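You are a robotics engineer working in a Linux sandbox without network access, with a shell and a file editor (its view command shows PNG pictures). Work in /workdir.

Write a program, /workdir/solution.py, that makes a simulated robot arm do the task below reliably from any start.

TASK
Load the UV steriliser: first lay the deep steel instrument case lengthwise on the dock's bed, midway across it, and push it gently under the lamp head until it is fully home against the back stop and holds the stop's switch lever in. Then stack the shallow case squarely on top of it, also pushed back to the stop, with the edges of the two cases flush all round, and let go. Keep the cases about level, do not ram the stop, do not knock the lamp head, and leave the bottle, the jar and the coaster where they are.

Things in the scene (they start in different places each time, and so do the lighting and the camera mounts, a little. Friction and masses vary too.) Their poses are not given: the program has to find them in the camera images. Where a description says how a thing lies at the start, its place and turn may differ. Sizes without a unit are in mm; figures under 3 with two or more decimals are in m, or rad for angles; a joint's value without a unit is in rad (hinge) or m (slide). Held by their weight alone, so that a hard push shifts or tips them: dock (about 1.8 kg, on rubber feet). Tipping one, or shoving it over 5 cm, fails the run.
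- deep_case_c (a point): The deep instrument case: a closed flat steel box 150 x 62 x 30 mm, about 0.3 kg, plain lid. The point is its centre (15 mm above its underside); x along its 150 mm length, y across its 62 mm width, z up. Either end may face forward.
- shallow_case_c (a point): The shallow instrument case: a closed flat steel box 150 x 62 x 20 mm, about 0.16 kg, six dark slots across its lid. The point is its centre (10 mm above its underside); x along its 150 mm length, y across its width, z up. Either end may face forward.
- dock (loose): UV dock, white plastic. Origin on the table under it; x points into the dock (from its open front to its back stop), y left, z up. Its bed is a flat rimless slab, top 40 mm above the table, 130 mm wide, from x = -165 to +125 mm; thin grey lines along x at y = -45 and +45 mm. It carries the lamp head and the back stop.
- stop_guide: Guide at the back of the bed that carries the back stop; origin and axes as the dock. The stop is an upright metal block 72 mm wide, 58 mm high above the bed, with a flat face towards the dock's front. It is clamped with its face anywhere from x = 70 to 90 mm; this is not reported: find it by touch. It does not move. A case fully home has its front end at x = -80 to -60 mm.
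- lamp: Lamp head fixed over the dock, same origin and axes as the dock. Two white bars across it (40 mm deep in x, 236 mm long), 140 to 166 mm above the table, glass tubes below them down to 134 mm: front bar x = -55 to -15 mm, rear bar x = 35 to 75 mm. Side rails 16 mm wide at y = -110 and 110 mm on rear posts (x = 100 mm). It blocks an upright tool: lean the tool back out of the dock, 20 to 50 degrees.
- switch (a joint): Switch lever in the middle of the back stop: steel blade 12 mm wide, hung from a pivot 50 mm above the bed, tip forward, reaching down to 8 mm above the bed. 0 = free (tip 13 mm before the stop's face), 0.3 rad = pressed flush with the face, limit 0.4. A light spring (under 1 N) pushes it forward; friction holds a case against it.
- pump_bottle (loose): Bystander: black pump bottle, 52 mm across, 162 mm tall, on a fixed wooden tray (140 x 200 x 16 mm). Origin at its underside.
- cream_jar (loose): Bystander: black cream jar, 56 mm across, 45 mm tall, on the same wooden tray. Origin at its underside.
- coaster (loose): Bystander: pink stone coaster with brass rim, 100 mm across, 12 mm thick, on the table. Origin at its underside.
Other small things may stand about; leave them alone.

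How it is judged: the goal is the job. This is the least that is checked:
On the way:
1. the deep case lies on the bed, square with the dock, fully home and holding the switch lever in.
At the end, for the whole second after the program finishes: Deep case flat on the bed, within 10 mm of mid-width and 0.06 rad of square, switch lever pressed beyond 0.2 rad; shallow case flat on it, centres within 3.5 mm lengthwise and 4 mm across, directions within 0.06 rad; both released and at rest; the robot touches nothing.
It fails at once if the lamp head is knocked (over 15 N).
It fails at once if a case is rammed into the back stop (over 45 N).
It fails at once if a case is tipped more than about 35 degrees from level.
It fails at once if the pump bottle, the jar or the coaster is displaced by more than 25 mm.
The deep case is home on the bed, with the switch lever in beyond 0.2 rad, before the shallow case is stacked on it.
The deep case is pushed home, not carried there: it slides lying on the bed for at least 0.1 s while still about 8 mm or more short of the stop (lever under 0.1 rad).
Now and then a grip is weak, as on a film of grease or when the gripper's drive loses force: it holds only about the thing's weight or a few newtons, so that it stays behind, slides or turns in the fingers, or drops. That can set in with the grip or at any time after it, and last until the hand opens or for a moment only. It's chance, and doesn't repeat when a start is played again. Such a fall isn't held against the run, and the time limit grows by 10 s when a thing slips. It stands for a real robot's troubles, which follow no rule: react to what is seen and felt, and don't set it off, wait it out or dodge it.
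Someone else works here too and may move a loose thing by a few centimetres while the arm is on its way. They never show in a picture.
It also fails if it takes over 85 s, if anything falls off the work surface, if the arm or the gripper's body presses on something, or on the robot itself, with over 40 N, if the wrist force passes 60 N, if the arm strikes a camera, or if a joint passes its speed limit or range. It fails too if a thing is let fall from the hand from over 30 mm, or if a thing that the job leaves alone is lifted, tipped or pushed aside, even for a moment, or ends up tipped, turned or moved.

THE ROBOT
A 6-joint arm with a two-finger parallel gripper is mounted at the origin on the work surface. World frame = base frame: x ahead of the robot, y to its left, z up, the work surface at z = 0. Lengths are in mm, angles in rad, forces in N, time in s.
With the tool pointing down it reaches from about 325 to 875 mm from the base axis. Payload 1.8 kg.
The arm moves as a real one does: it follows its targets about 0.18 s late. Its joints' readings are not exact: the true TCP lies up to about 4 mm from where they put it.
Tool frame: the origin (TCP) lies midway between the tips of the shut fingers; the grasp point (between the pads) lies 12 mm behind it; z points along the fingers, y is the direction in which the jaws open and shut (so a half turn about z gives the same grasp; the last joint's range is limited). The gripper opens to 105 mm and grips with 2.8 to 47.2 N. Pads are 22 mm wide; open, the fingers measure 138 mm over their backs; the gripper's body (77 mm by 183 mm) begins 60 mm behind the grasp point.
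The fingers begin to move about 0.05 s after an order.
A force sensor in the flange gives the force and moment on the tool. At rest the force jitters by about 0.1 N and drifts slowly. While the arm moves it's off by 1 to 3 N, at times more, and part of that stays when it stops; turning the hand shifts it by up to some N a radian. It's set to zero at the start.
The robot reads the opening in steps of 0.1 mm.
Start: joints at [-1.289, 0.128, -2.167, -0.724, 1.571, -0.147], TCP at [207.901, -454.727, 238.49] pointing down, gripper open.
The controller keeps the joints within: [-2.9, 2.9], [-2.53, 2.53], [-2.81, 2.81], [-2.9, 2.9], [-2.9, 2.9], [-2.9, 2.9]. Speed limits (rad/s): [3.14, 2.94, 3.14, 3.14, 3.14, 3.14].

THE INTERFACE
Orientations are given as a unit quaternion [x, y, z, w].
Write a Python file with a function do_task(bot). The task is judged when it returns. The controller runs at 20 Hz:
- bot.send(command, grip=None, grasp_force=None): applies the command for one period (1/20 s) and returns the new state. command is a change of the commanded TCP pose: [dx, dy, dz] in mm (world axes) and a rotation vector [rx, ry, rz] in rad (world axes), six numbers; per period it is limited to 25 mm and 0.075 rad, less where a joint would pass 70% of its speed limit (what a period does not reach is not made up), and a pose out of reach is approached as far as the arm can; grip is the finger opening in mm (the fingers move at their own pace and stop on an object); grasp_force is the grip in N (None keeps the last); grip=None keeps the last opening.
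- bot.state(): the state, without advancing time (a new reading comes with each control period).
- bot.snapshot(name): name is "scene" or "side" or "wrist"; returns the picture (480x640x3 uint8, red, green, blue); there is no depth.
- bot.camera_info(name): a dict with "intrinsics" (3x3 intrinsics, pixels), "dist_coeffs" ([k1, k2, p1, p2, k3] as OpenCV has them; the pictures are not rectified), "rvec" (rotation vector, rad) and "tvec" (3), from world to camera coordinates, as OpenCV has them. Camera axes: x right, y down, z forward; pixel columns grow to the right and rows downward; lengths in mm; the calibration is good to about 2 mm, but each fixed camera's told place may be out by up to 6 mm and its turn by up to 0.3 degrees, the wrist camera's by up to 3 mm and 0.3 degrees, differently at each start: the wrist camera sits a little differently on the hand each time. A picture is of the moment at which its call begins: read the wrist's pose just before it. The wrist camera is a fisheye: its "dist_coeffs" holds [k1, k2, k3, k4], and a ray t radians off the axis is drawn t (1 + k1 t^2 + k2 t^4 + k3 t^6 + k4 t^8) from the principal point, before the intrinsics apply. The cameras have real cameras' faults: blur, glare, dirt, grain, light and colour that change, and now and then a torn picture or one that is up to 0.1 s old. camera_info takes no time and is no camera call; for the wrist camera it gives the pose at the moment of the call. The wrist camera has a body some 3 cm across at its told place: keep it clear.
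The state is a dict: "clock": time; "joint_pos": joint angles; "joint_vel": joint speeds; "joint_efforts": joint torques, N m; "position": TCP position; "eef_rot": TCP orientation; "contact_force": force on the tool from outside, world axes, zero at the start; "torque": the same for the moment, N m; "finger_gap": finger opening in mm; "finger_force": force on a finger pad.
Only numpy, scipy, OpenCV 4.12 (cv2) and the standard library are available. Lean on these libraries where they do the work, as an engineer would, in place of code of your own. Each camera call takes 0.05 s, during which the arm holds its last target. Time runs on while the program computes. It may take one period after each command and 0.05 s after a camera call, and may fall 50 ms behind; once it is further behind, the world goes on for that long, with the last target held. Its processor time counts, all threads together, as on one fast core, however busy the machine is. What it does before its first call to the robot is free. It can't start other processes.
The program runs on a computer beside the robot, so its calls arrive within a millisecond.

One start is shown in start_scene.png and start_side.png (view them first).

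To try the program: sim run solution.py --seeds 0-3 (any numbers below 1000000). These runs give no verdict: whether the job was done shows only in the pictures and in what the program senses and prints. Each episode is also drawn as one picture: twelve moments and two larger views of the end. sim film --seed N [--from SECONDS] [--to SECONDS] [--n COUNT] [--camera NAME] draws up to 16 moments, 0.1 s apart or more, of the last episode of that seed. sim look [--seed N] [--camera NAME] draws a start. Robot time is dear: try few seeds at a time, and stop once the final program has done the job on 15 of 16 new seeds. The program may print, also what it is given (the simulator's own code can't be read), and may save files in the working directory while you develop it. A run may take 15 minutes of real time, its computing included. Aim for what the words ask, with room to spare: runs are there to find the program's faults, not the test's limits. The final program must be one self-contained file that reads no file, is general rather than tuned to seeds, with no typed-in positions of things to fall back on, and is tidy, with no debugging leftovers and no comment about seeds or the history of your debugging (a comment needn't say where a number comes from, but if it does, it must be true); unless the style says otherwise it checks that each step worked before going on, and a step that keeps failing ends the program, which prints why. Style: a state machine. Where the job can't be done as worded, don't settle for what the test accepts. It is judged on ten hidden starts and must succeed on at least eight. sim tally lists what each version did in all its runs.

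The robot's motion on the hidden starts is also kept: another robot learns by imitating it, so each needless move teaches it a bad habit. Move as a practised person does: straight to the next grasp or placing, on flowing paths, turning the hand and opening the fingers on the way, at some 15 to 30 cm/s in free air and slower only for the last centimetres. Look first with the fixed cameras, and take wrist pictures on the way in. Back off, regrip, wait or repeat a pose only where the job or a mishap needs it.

View /workdir/start_scene.png

View /workdir/start_side.png

```bash
cd /workdir; ls -la; sim --help; sim run --help; sim look --help; sim film --help; nproc; python3 -c "import cv2,scipy,numpy;print(cv2.__version__,scipy.__version__,numpy.__version__)"
```

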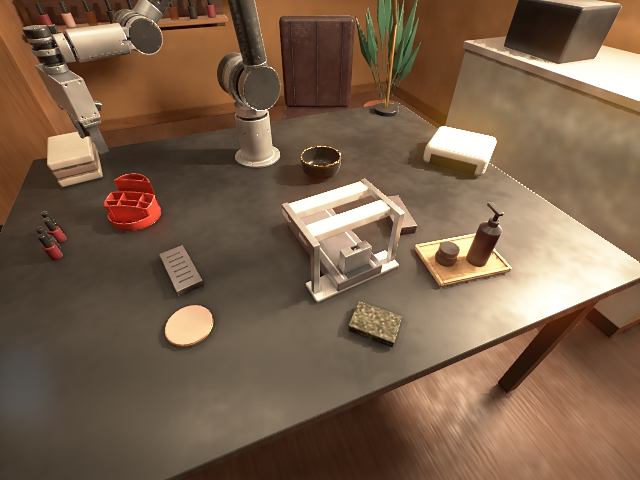

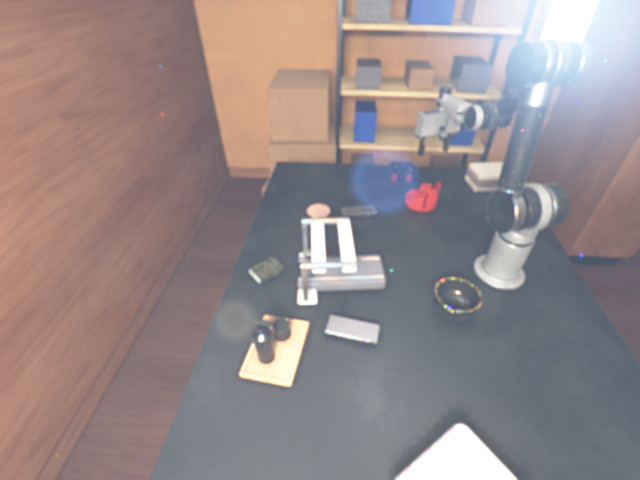

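```text
total 672
drwxr-xr-x  3 agent agent   4096 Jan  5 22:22 .
drwxr-xr-x 23 root  root    4096 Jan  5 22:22 ..
drwxr-xr-x  2 agent agent   4096 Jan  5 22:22 pics
-rw-r--r--  1 agent agent 344700 Jan  1  1970 start_scene.png
-rw-r--r--  1 agent agent 327052 Jan  1  1970 start_side.png
usage: sim [-h] {run,look,film,tally} ...

positional arguments:
  {run,look,film,tally}

options:
  -h, --help            show this help message and exit
usage: sim run [-h] [--seeds SEEDS] [--film] program

positional arguments:
  program

options:
  -h, --help     show this help message and exit
  --seeds SEEDS
  --film
usage: sim look [-h] [--seed SEED] [--camera CAMERA]

options:
  -h, --help       show this help message and exit
  --seed SEED
  --camera CAMERA
usage: sim film [-h] [--seed SEED] [--from START] [--to STOP] [--n N]
                [--camera CAMERA]

options:
  -h, --help       show this help message and exit
  --seed SEED
  --from START
  --to STOP
  --n N
  --camera CAMERA
4
4.12.0 1.16.1 2.3.5
```

```bash
cd /workdir; for s in 0 1 2; do for c in scene side wrist; do sim look --seed $s --camera $c; done; done; ls pics; sim tally
```

```text
picture: /workdir/pics/look_1.png
picture: /workdir/pics/look_2.png
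picture: /workdir/pics/look_3.png
picture: /workdir/pics/look_4.png
picture: /workdir/pics/look_5.png
picture: /workdir/pics/look_6.png
picture: /workdir/pics/look_7.png
picture: /workdir/pics/look_8.png
picture: /workdir/pics/look_9.png
look_1.png
look_2.png
look_3.png
look_4.png
look_5.png
look_6.png
look_7.png
look_8.png
look_9.png
no runs yet
```

```bash
cd /workdir; mkdir -p data; cat > grab.py <<'E'
import numpy as np, pickle, os, time
def do_task(bot):
    d={'state':bot.state()}
    for c in ('scene','side','wrist'):
        d[c+'_info']=bot.camera_info(c)
        d[c]=[bot.snapshot(c) for _ in range(3)]
    n=len(os.listdir('/workdir/data'))
    fn='/workdir/data/g_%d.pkl'%time.time_ns()
    pickle.dump(d,open(fn,'wb'))
    print(fn)
    if n==0: print({k:v for k,v in d.items() if k not in ('scene','side','wrist')})
E
time sim run grab.py --seeds 0-11; ls data pics
```

```text
seed 0: ran (1.75 s)
  peaks (forces smoothed over 0.04 s; joint_speed as a share of its limit): {'wrist_N': 0.01, 'joint_speed': 0.0}
  printed:
    /workdir/data/g_1799187811245392618.pkl
seed 1: ran (1.75 s)
  peaks (forces smoothed over 0.04 s; joint_speed as a share of its limit): {'wrist_N': 0.01, 'joint_speed': 0.0}
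  printed:
    /workdir/data/g_1799187811120553915.pkl
seed 2: ran (1.75 s)
  peaks (forces smoothed over 0.04 s; joint_speed as a share of its limit): {'wrist_N': 0.01, 'joint_speed': 0.0}
  printed:
    /workdir/data/g_1799187811014808251.pkl
    {'state': {'clock': 0.0, 'joint_pos': array([-1.28869786,  0.12880548, -2.16788832, -0.72374074,  1.57080038,
           -0.1466977 ]), 'joint_vel': array([-0.0005685 , -0.0008177 ,  0.00106351,  0.00054703,  0.00114151,
           -0.00156341]), 'joint_efforts': array([ 7.80199200e-03, -2.54849608e+01,  1.26370064e+01, -3.29250857e+00,
           -4.06418235e-03, -8.24238864e-03]), 'position': array([ 207.74223821, -454.17685256,  237.58505007]), 'eef_rot': array([ 8.41360388e-01, -5.40473435e-01, -8.11023805e-04, -7.10715408e-04]), 'contact_force': array([0., 0., 0.]), 'torque': array([-9.10976189e-05,  8.62118283e-04,  6.50117752e-04]), 'finger_force': 0.0, 'finger_gap': 105.39299999999999}, 'scene_info': {'intrinsics': array([[332.17777778,   0.        , 319.5       ],
           [  0.        , 332.17777778, 239.5       ],
           [  0.        ,   0.        ,   1.        ]]), 'dist_coeffs': array([ 0.001 , -0.0002,  0.    ,  0.    ,  0.    ]), 'rvec': array([ 2.01199078,  1.37054018, -0.58952038]), 'tvec': array([-228.88296969, -354.58526448, 1286.30280319])}, 'side_info': {'intrinsics': array([[334.        ,   0.        , 330.64285714],
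           [  0.        , 334.        , 248.07142857],
           [  0.        ,   0.        ,   1.        ]]), 'dist_coeffs': array([-0.0295,  0.    ,  0.    ,  0.    ,  0.    ]), 'rvec': array([ 0.13372879, -2.813224  ,  1.30500286]), 'tvec': array([ 633.74384988,   96.57427618, 1193.86636078])}, 'wrist_info': {'intrinsics': array([[248.5  ,   0.   , 316.248],
           [  0.   , 248.508, 242.588],
           [  0.   ,   0.   ,   1.   ]]), 'dist_coeffs': array([-0.02451, -0.00063,  0.00284, -0.00151]), 'rvec': array([-0.6483141 ,  2.9741682 ,  0.45284021]), 'tvec': array([-21.75337505, 438.51428194, 546.76012314])}}
seed 3: ran (1.75 s)
  peaks (forces smoothed over 0.04 s; joint_speed as a share of its limit): {'wrist_N': 0.01, 'joint_speed': 0.0}
  printed:
    /workdir/data/g_1799187811712017100.pkl
seed 4: ran (1.75 s)
  peaks (forces smoothed over 0.04 s; joint_speed as a share of its limit): {'wrist_N': 0.01, 'joint_speed': 0.0}
  printed:
    /workdir/data/g_1799187817628608927.pkl
seed 5: ran (1.75 s)
  peaks (forces smoothed over 0.04 s; joint_speed as a share of its limit): {'wrist_N': 0.01, 'joint_speed': 0.0}
  printed:
    /workdir/data/g_1799187817009374934.pkl
seed 6: ran (1.75 s)
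  peaks (forces smoothed over 0.04 s; joint_speed as a share of its limit): {'wrist_N': 0.01, 'joint_speed': 0.0}
  printed:
    /workdir/data/g_1799187817584716790.pkl
seed 7: ran (1.75 s)
  peaks (forces smoothed over 0.04 s; joint_speed as a share of its limit): {'wrist_N': 0.01, 'joint_speed': 0.0}
  printed:
    /workdir/data/g_1799187818314530456.pkl
seed 8: ran (1.75 s)
  peaks (forces smoothed over 0.04 s; joint_speed as a share of its limit): {'wrist_N': 0.01, 'joint_speed': 0.0}
  printed:
    /workdir/data/g_1799187823300997879.pkl
seed 9: ran (1.75 s)
  peaks (forces smoothed over 0.04 s; joint_speed as a share of its limit): {'wrist_N': 0.01, 'joint_speed': 0.0}
  printed:
    /workdir/data/g_1799187823840403497.pkl
seed 10: ran (1.75 s)
  peaks (forces smoothed over 0.04 s; joint_speed as a share of its limit): {'wrist_N': 0.01, 'joint_speed': 0.0}
  printed:
    /workdir/data/g_1799187823732379053.pkl
seed 11: ran (1.75 s)
  peaks (forces smoothed over 0.04 s; joint_speed as a share of its limit): {'wrist_N': 0.01, 'joint_speed': 0.0}
  printed:
    /workdir/data/g_1799187824301457159.pkl
12 run
data:
g_1799187811014808251.pkl
g_1799187811120553915.pkl
g_1799187811245392618.pkl
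g_1799187811712017100.pkl
g_1799187817009374934.pkl
g_1799187817584716790.pkl
g_1799187817628608927.pkl
g_1799187818314530456.pkl
g_1799187823300997879.pkl
g_1799187823732379053.pkl
g_1799187823840403497.pkl
g_1799187824301457159.pkl

pics:
look_1.png
look_2.png
look_3.png
look_4.png
look_5.png
look_6.png
look_7.png
look_8.png
look_9.png

real	0m18.610s
user	0m0.027s
sys	0m0.000s
```

```bash
cd /workdir/data; i=0; for n in 811245392618 811120553915 811014808251 811712017100 817628608927 817009374934 817584716790 818314530456 823300997879 823840403497 823732379053 824301457159; do mv g_1799187$n.pkl s$i.pkl; i=$((i+1)); done; cd ..; cat > mont.py <<'E'
import pickle,cv2,numpy as np
from scipy.spatial.transform import Rotation as R
D=[pickle.load(open(f'data/s{i}.pkl','rb')) for i in range(12)]
for c in ('scene','side','wrist'):
  for h in (0,1):
    ims=[d[c][0][:,:,::-1] for d in D[h*6:h*6+6]]
    cv2.imwrite(f'pics/m_{c}{h}.png',np.vstack([np.hstack(ims[i:i+3]) for i in (0,3)]))
np.set_printoptions(precision=3,suppress=True,linewidth=150)
for d in D:
    o=[]
    for c in ('scene','side','wrist'):
        i=d[c+'_info'];r=R.from_rotvec(i['rvec']);p=-r.inv().apply(i['tvec'])
        if c=='wrist':
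            t=R.from_quat(d['state']['eef_rot']);p=t.inv().apply(p-d['state']['position']);o.append((t.inv()*r.inv()).as_matrix().ravel())
        o.append(p)
    print(*o)
E
python3 mont.py
```

View /workdir/pics/m_scene0.png

View /workdir/pics/m_side0.png

View /workdir/pics/m_scene1.png

View /workdir/pics/m_side1.png

View /workdir/pics/m_wrist0.png

```text
[1151.803 -201.771  664.559] [557.279 886.667 807.295] [ 0.    -0.955 -0.296  1.     0.     0.    -0.    -0.296  0.955] [  81.611   21.56  -154.078]
[1154.596 -223.185  626.185] [556.846 900.996 821.713] [ 0.    -0.955 -0.296  1.     0.     0.    -0.    -0.296  0.955] [  81.611   21.561 -154.079]
[1171.111 -195.614  650.328] [553.12  904.927 843.47 ] [ 0.    -0.955 -0.296  1.     0.     0.    -0.    -0.296  0.955] [  81.612   21.56  -154.076]
[1170.335 -211.055  651.603] [536.826 910.521 807.99 ] [ 0.    -0.955 -0.296  1.     0.     0.    -0.    -0.296  0.955] [  81.612   21.56  -154.08 ]
[1167.906 -185.972  651.244] [572.479 873.852 836.256] [ 0.    -0.955 -0.296  1.     0.     0.    -0.    -0.296  0.955] [  81.61    21.562 -154.079]
[1158.134 -213.976  650.433] [539.871 897.685 827.158] [ 0.    -0.955 -0.296  1.     0.     0.    -0.    -0.296  0.955] [  81.613   21.559 -154.075]
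[1153.465 -207.57   657.1  ] [557.431 887.229 820.556] [ 0.    -0.955 -0.296  1.     0.     0.    -0.    -0.296  0.955] [  81.611   21.559 -154.078]
[1146.052 -218.952  625.523] [538.839 882.407 827.73 ] [ 0.    -0.955 -0.296  1.     0.     0.    -0.    -0.296  0.955] [  81.61    21.562 -154.079]
[1185.109 -202.554  625.199] [571.875 888.319 845.898] [ 0.    -0.955 -0.296  1.     0.     0.    -0.    -0.296  0.955] [  81.614   21.559 -154.078]
[1159.348 -194.743  637.276] [570.393 903.198 829.965] [ 0.    -0.955 -0.296  1.     0.     0.    -0.    -0.296  0.955] [  81.612   21.561 -154.073]
[1154.96  -196.865  648.674] [574.345 905.515 846.295] [ 0.    -0.955 -0.296  1.     0.     0.    -0.    -0.296  0.955] [  81.611   21.561 -154.08 ]
[1146.539 -185.352  649.593] [564.025 884.584 849.847] [ 0.    -0.955 -0.296  1.     0.     0.    -0.    -0.296  0.955] [  81.612   21.561 -154.076]
```

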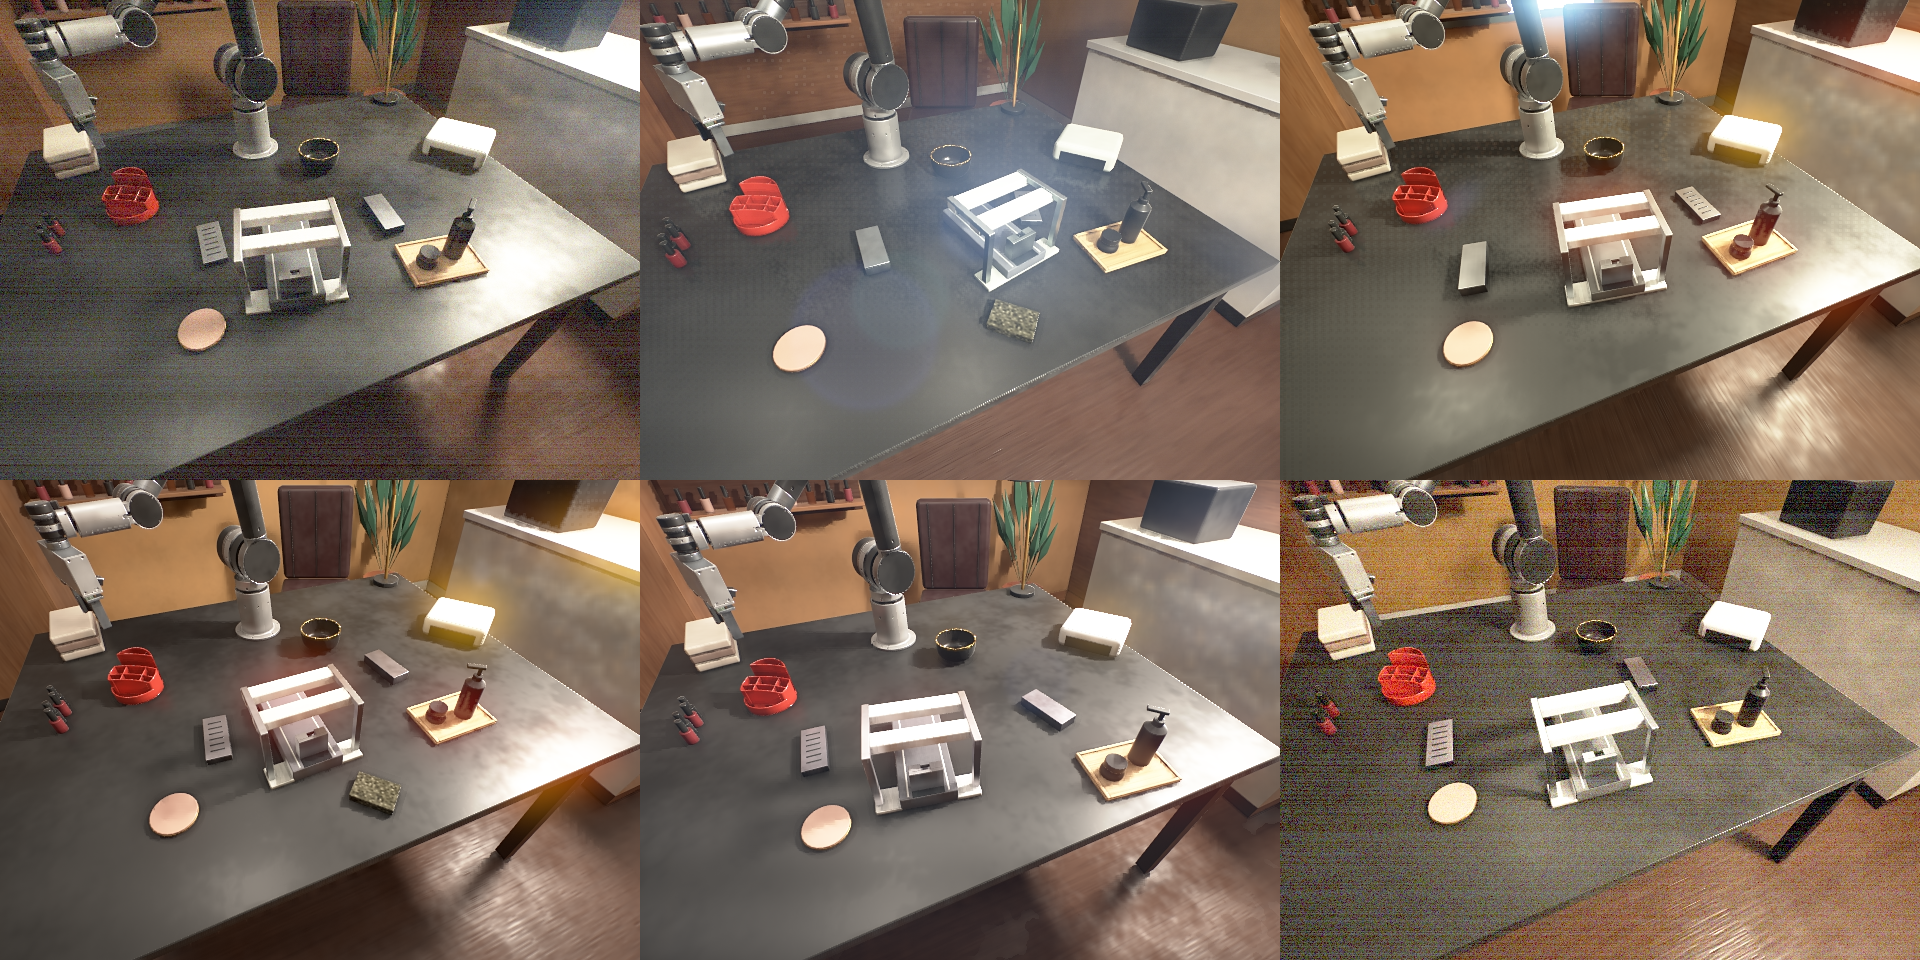

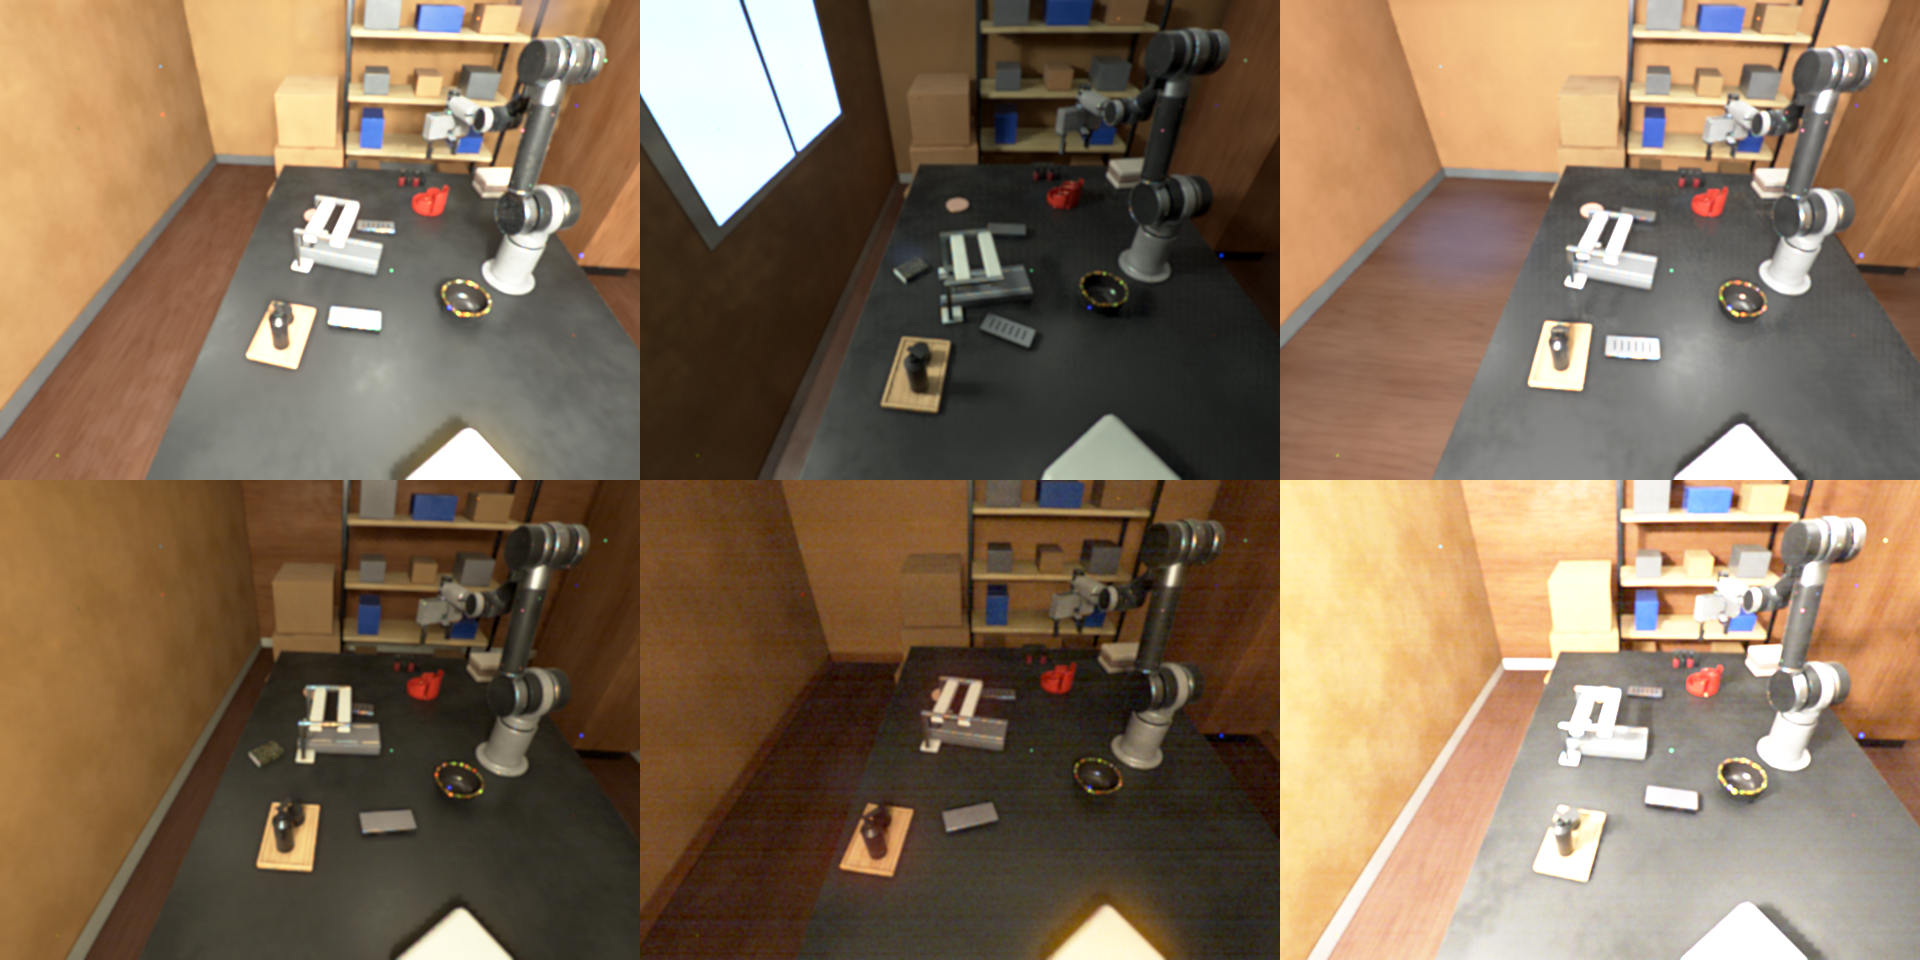

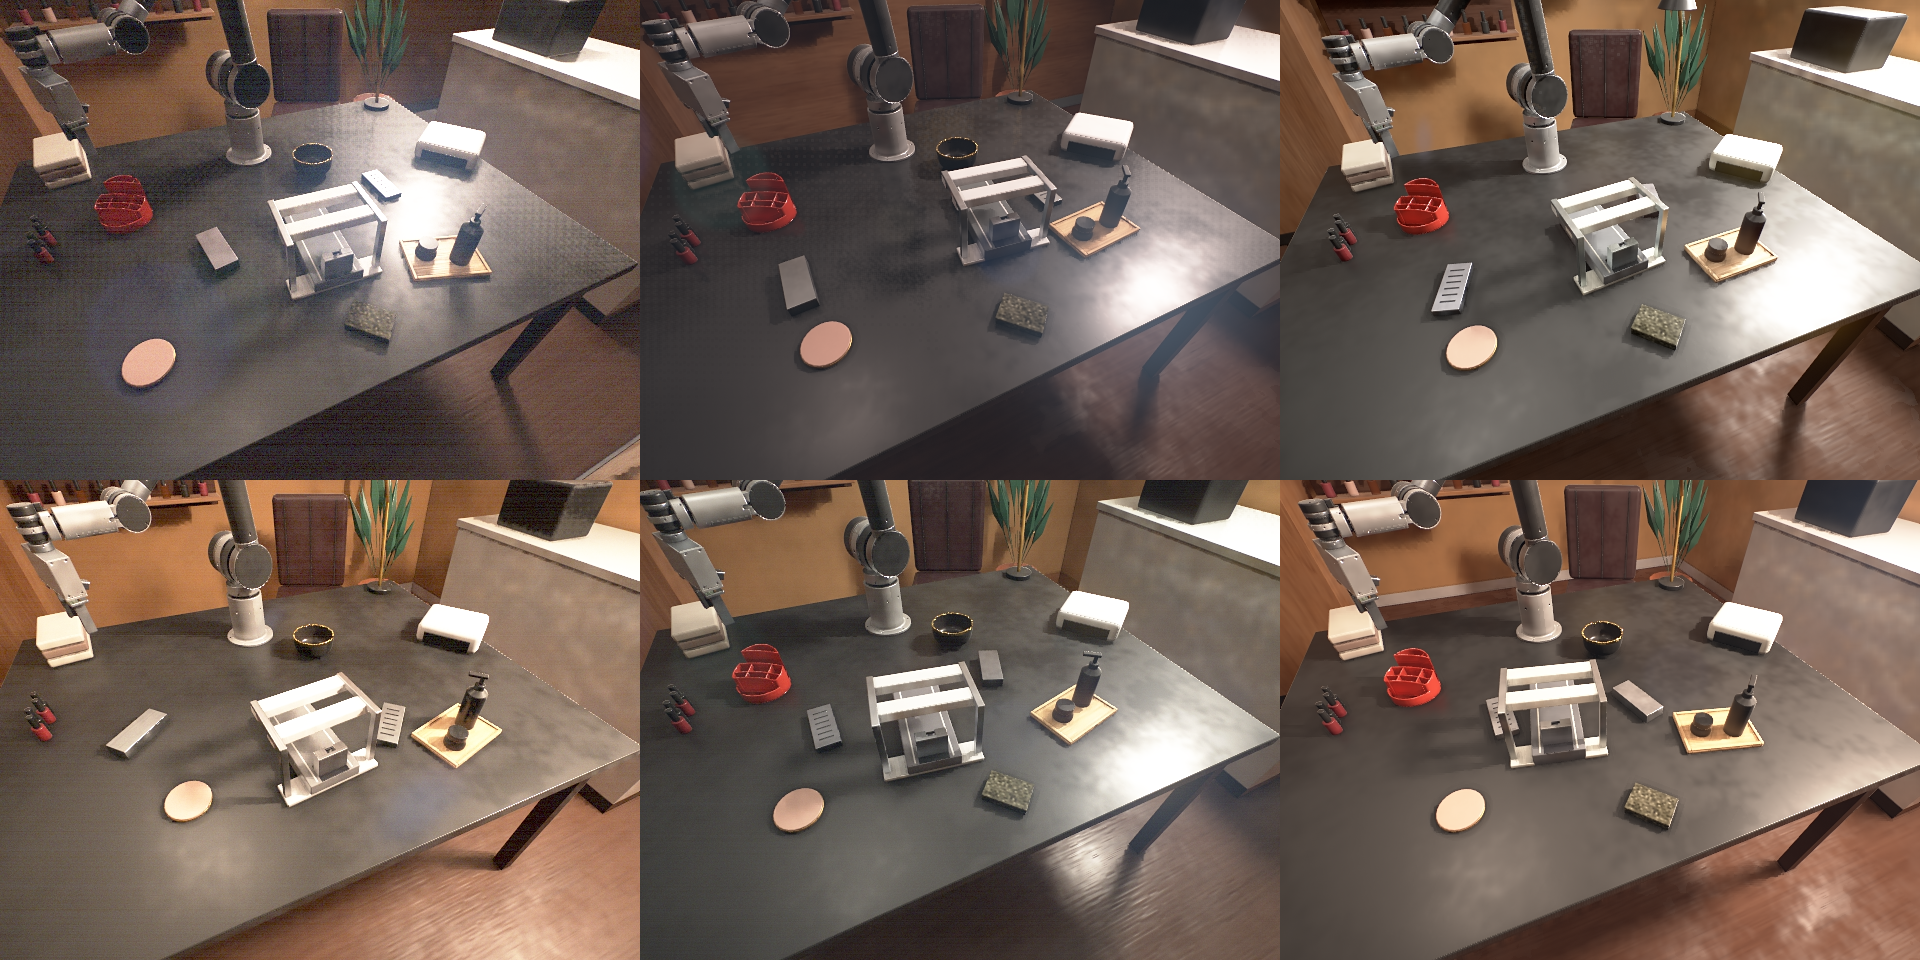

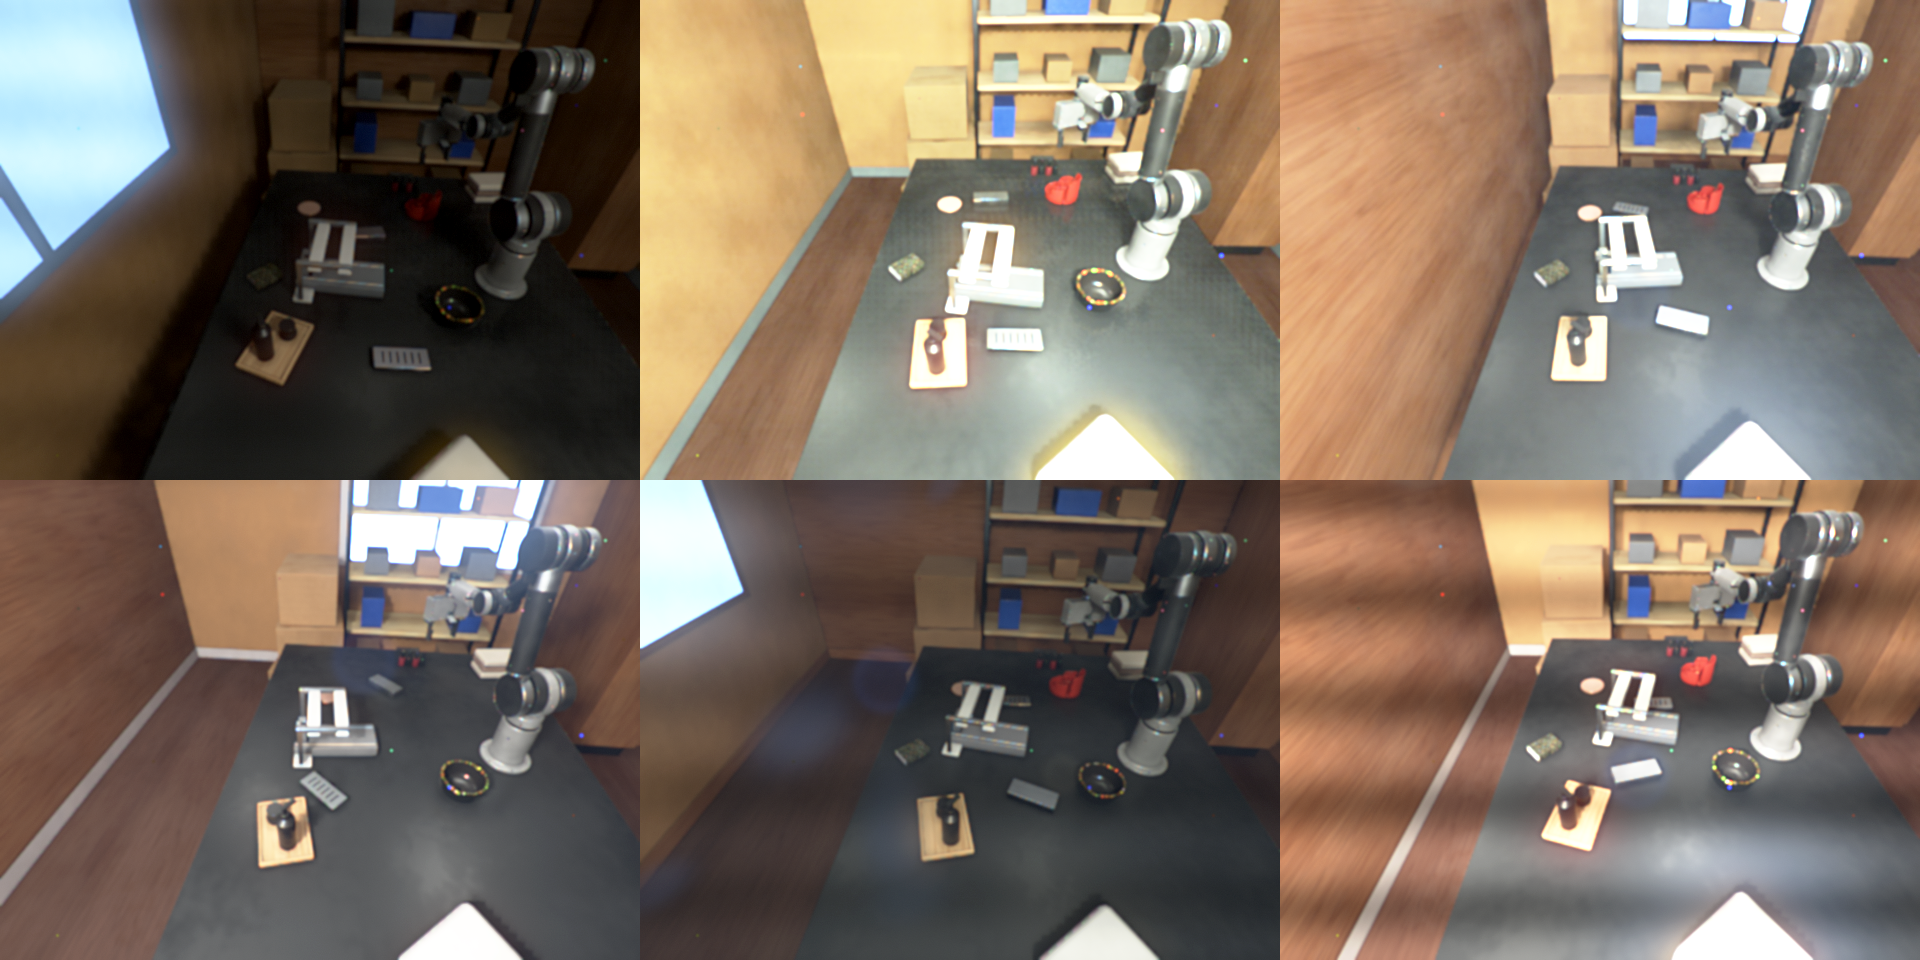

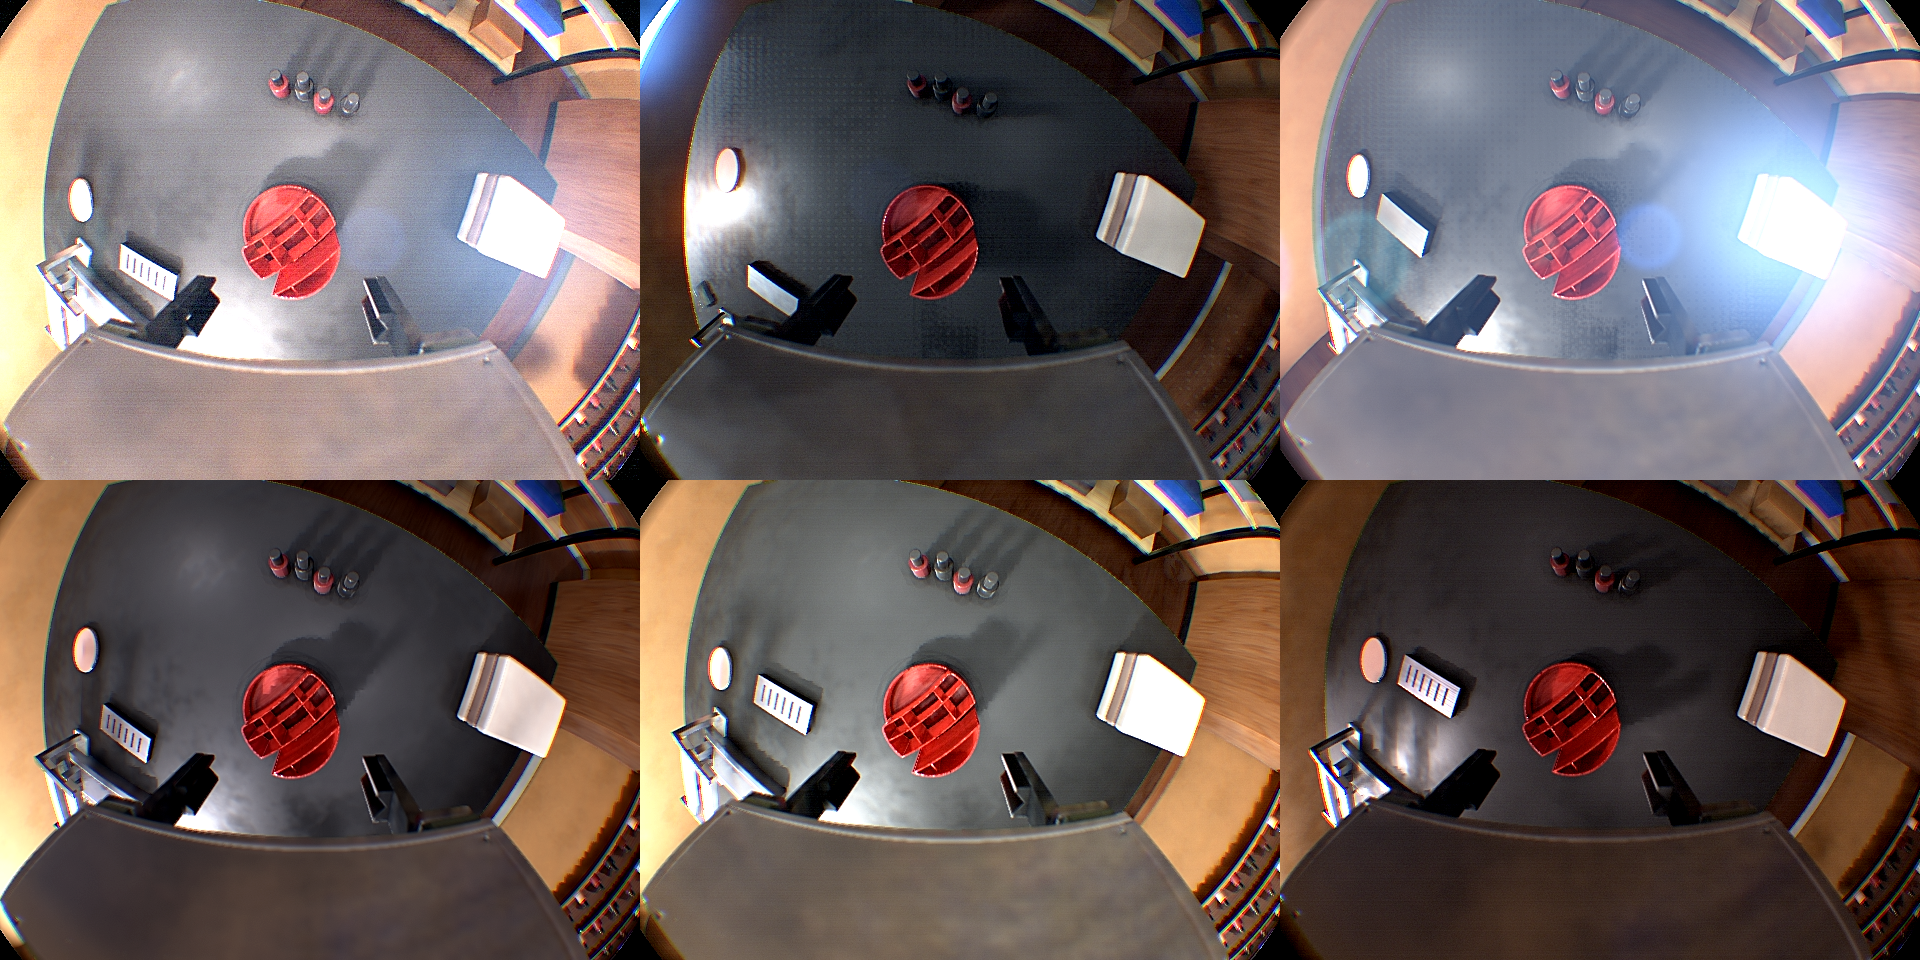

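```bash
cd /workdir; cat > rect.py <<'E'
import pickle,cv2,numpy as np
D=[pickle.load(open(f'data/s{i}.pkl','rb')) for i in range(12)]
def rect(d,c,z):
    i=d[c+'_info'];xs=np.arange(100,950,2.5);ys=np.arange(-600,600,2.5)
    X,Y=np.meshgrid(xs,ys,indexing='ij');P=np.stack([X,Y,0*X+z],-1).reshape(-1,3)
    uv=cv2.projectPoints(P,i['rvec'],i['tvec'],i['intrinsics'],i['dist_coeffs'])[0].reshape(*X.shape,2).astype(np.float32)
    o=cv2.remap(np.ascontiguousarray(d[c][0][:,:,::-1]),uv,None,cv2.INTER_CUBIC)
    o[::40,::40]=(0,255,0)
    return o
for c in('scene','side'):
    ims=[rect(d,c,25) for d in D]
    cv2.imwrite(f'pics/r_{c}.png',np.vstack([np.hstack(ims[i:i+4]) for i in (0,4,8)]))
ims=[cv2.resize(np.mean(D[s][c],0).astype(np.uint8)[y:y+160,x:x+160,::-1],None,fx=4,fy=4,interpolation=cv2.INTER_CUBIC) for s,c,x,y in [(3,'scene',225,165),(4,'scene',200,190),(8,'scene',250,160),(10,'side',270,170),(1,'side',270,200),(9,'side',260,190)]]
cv2.imwrite('pics/z.png',np.vstack([np.hstack(ims[:3]),np.hstack(ims[3:])]))
E
python3 rect.py
```

View /workdir/pics/r_scene.png

View /workdir/pics/r_side.png

View /workdir/pics/z.png

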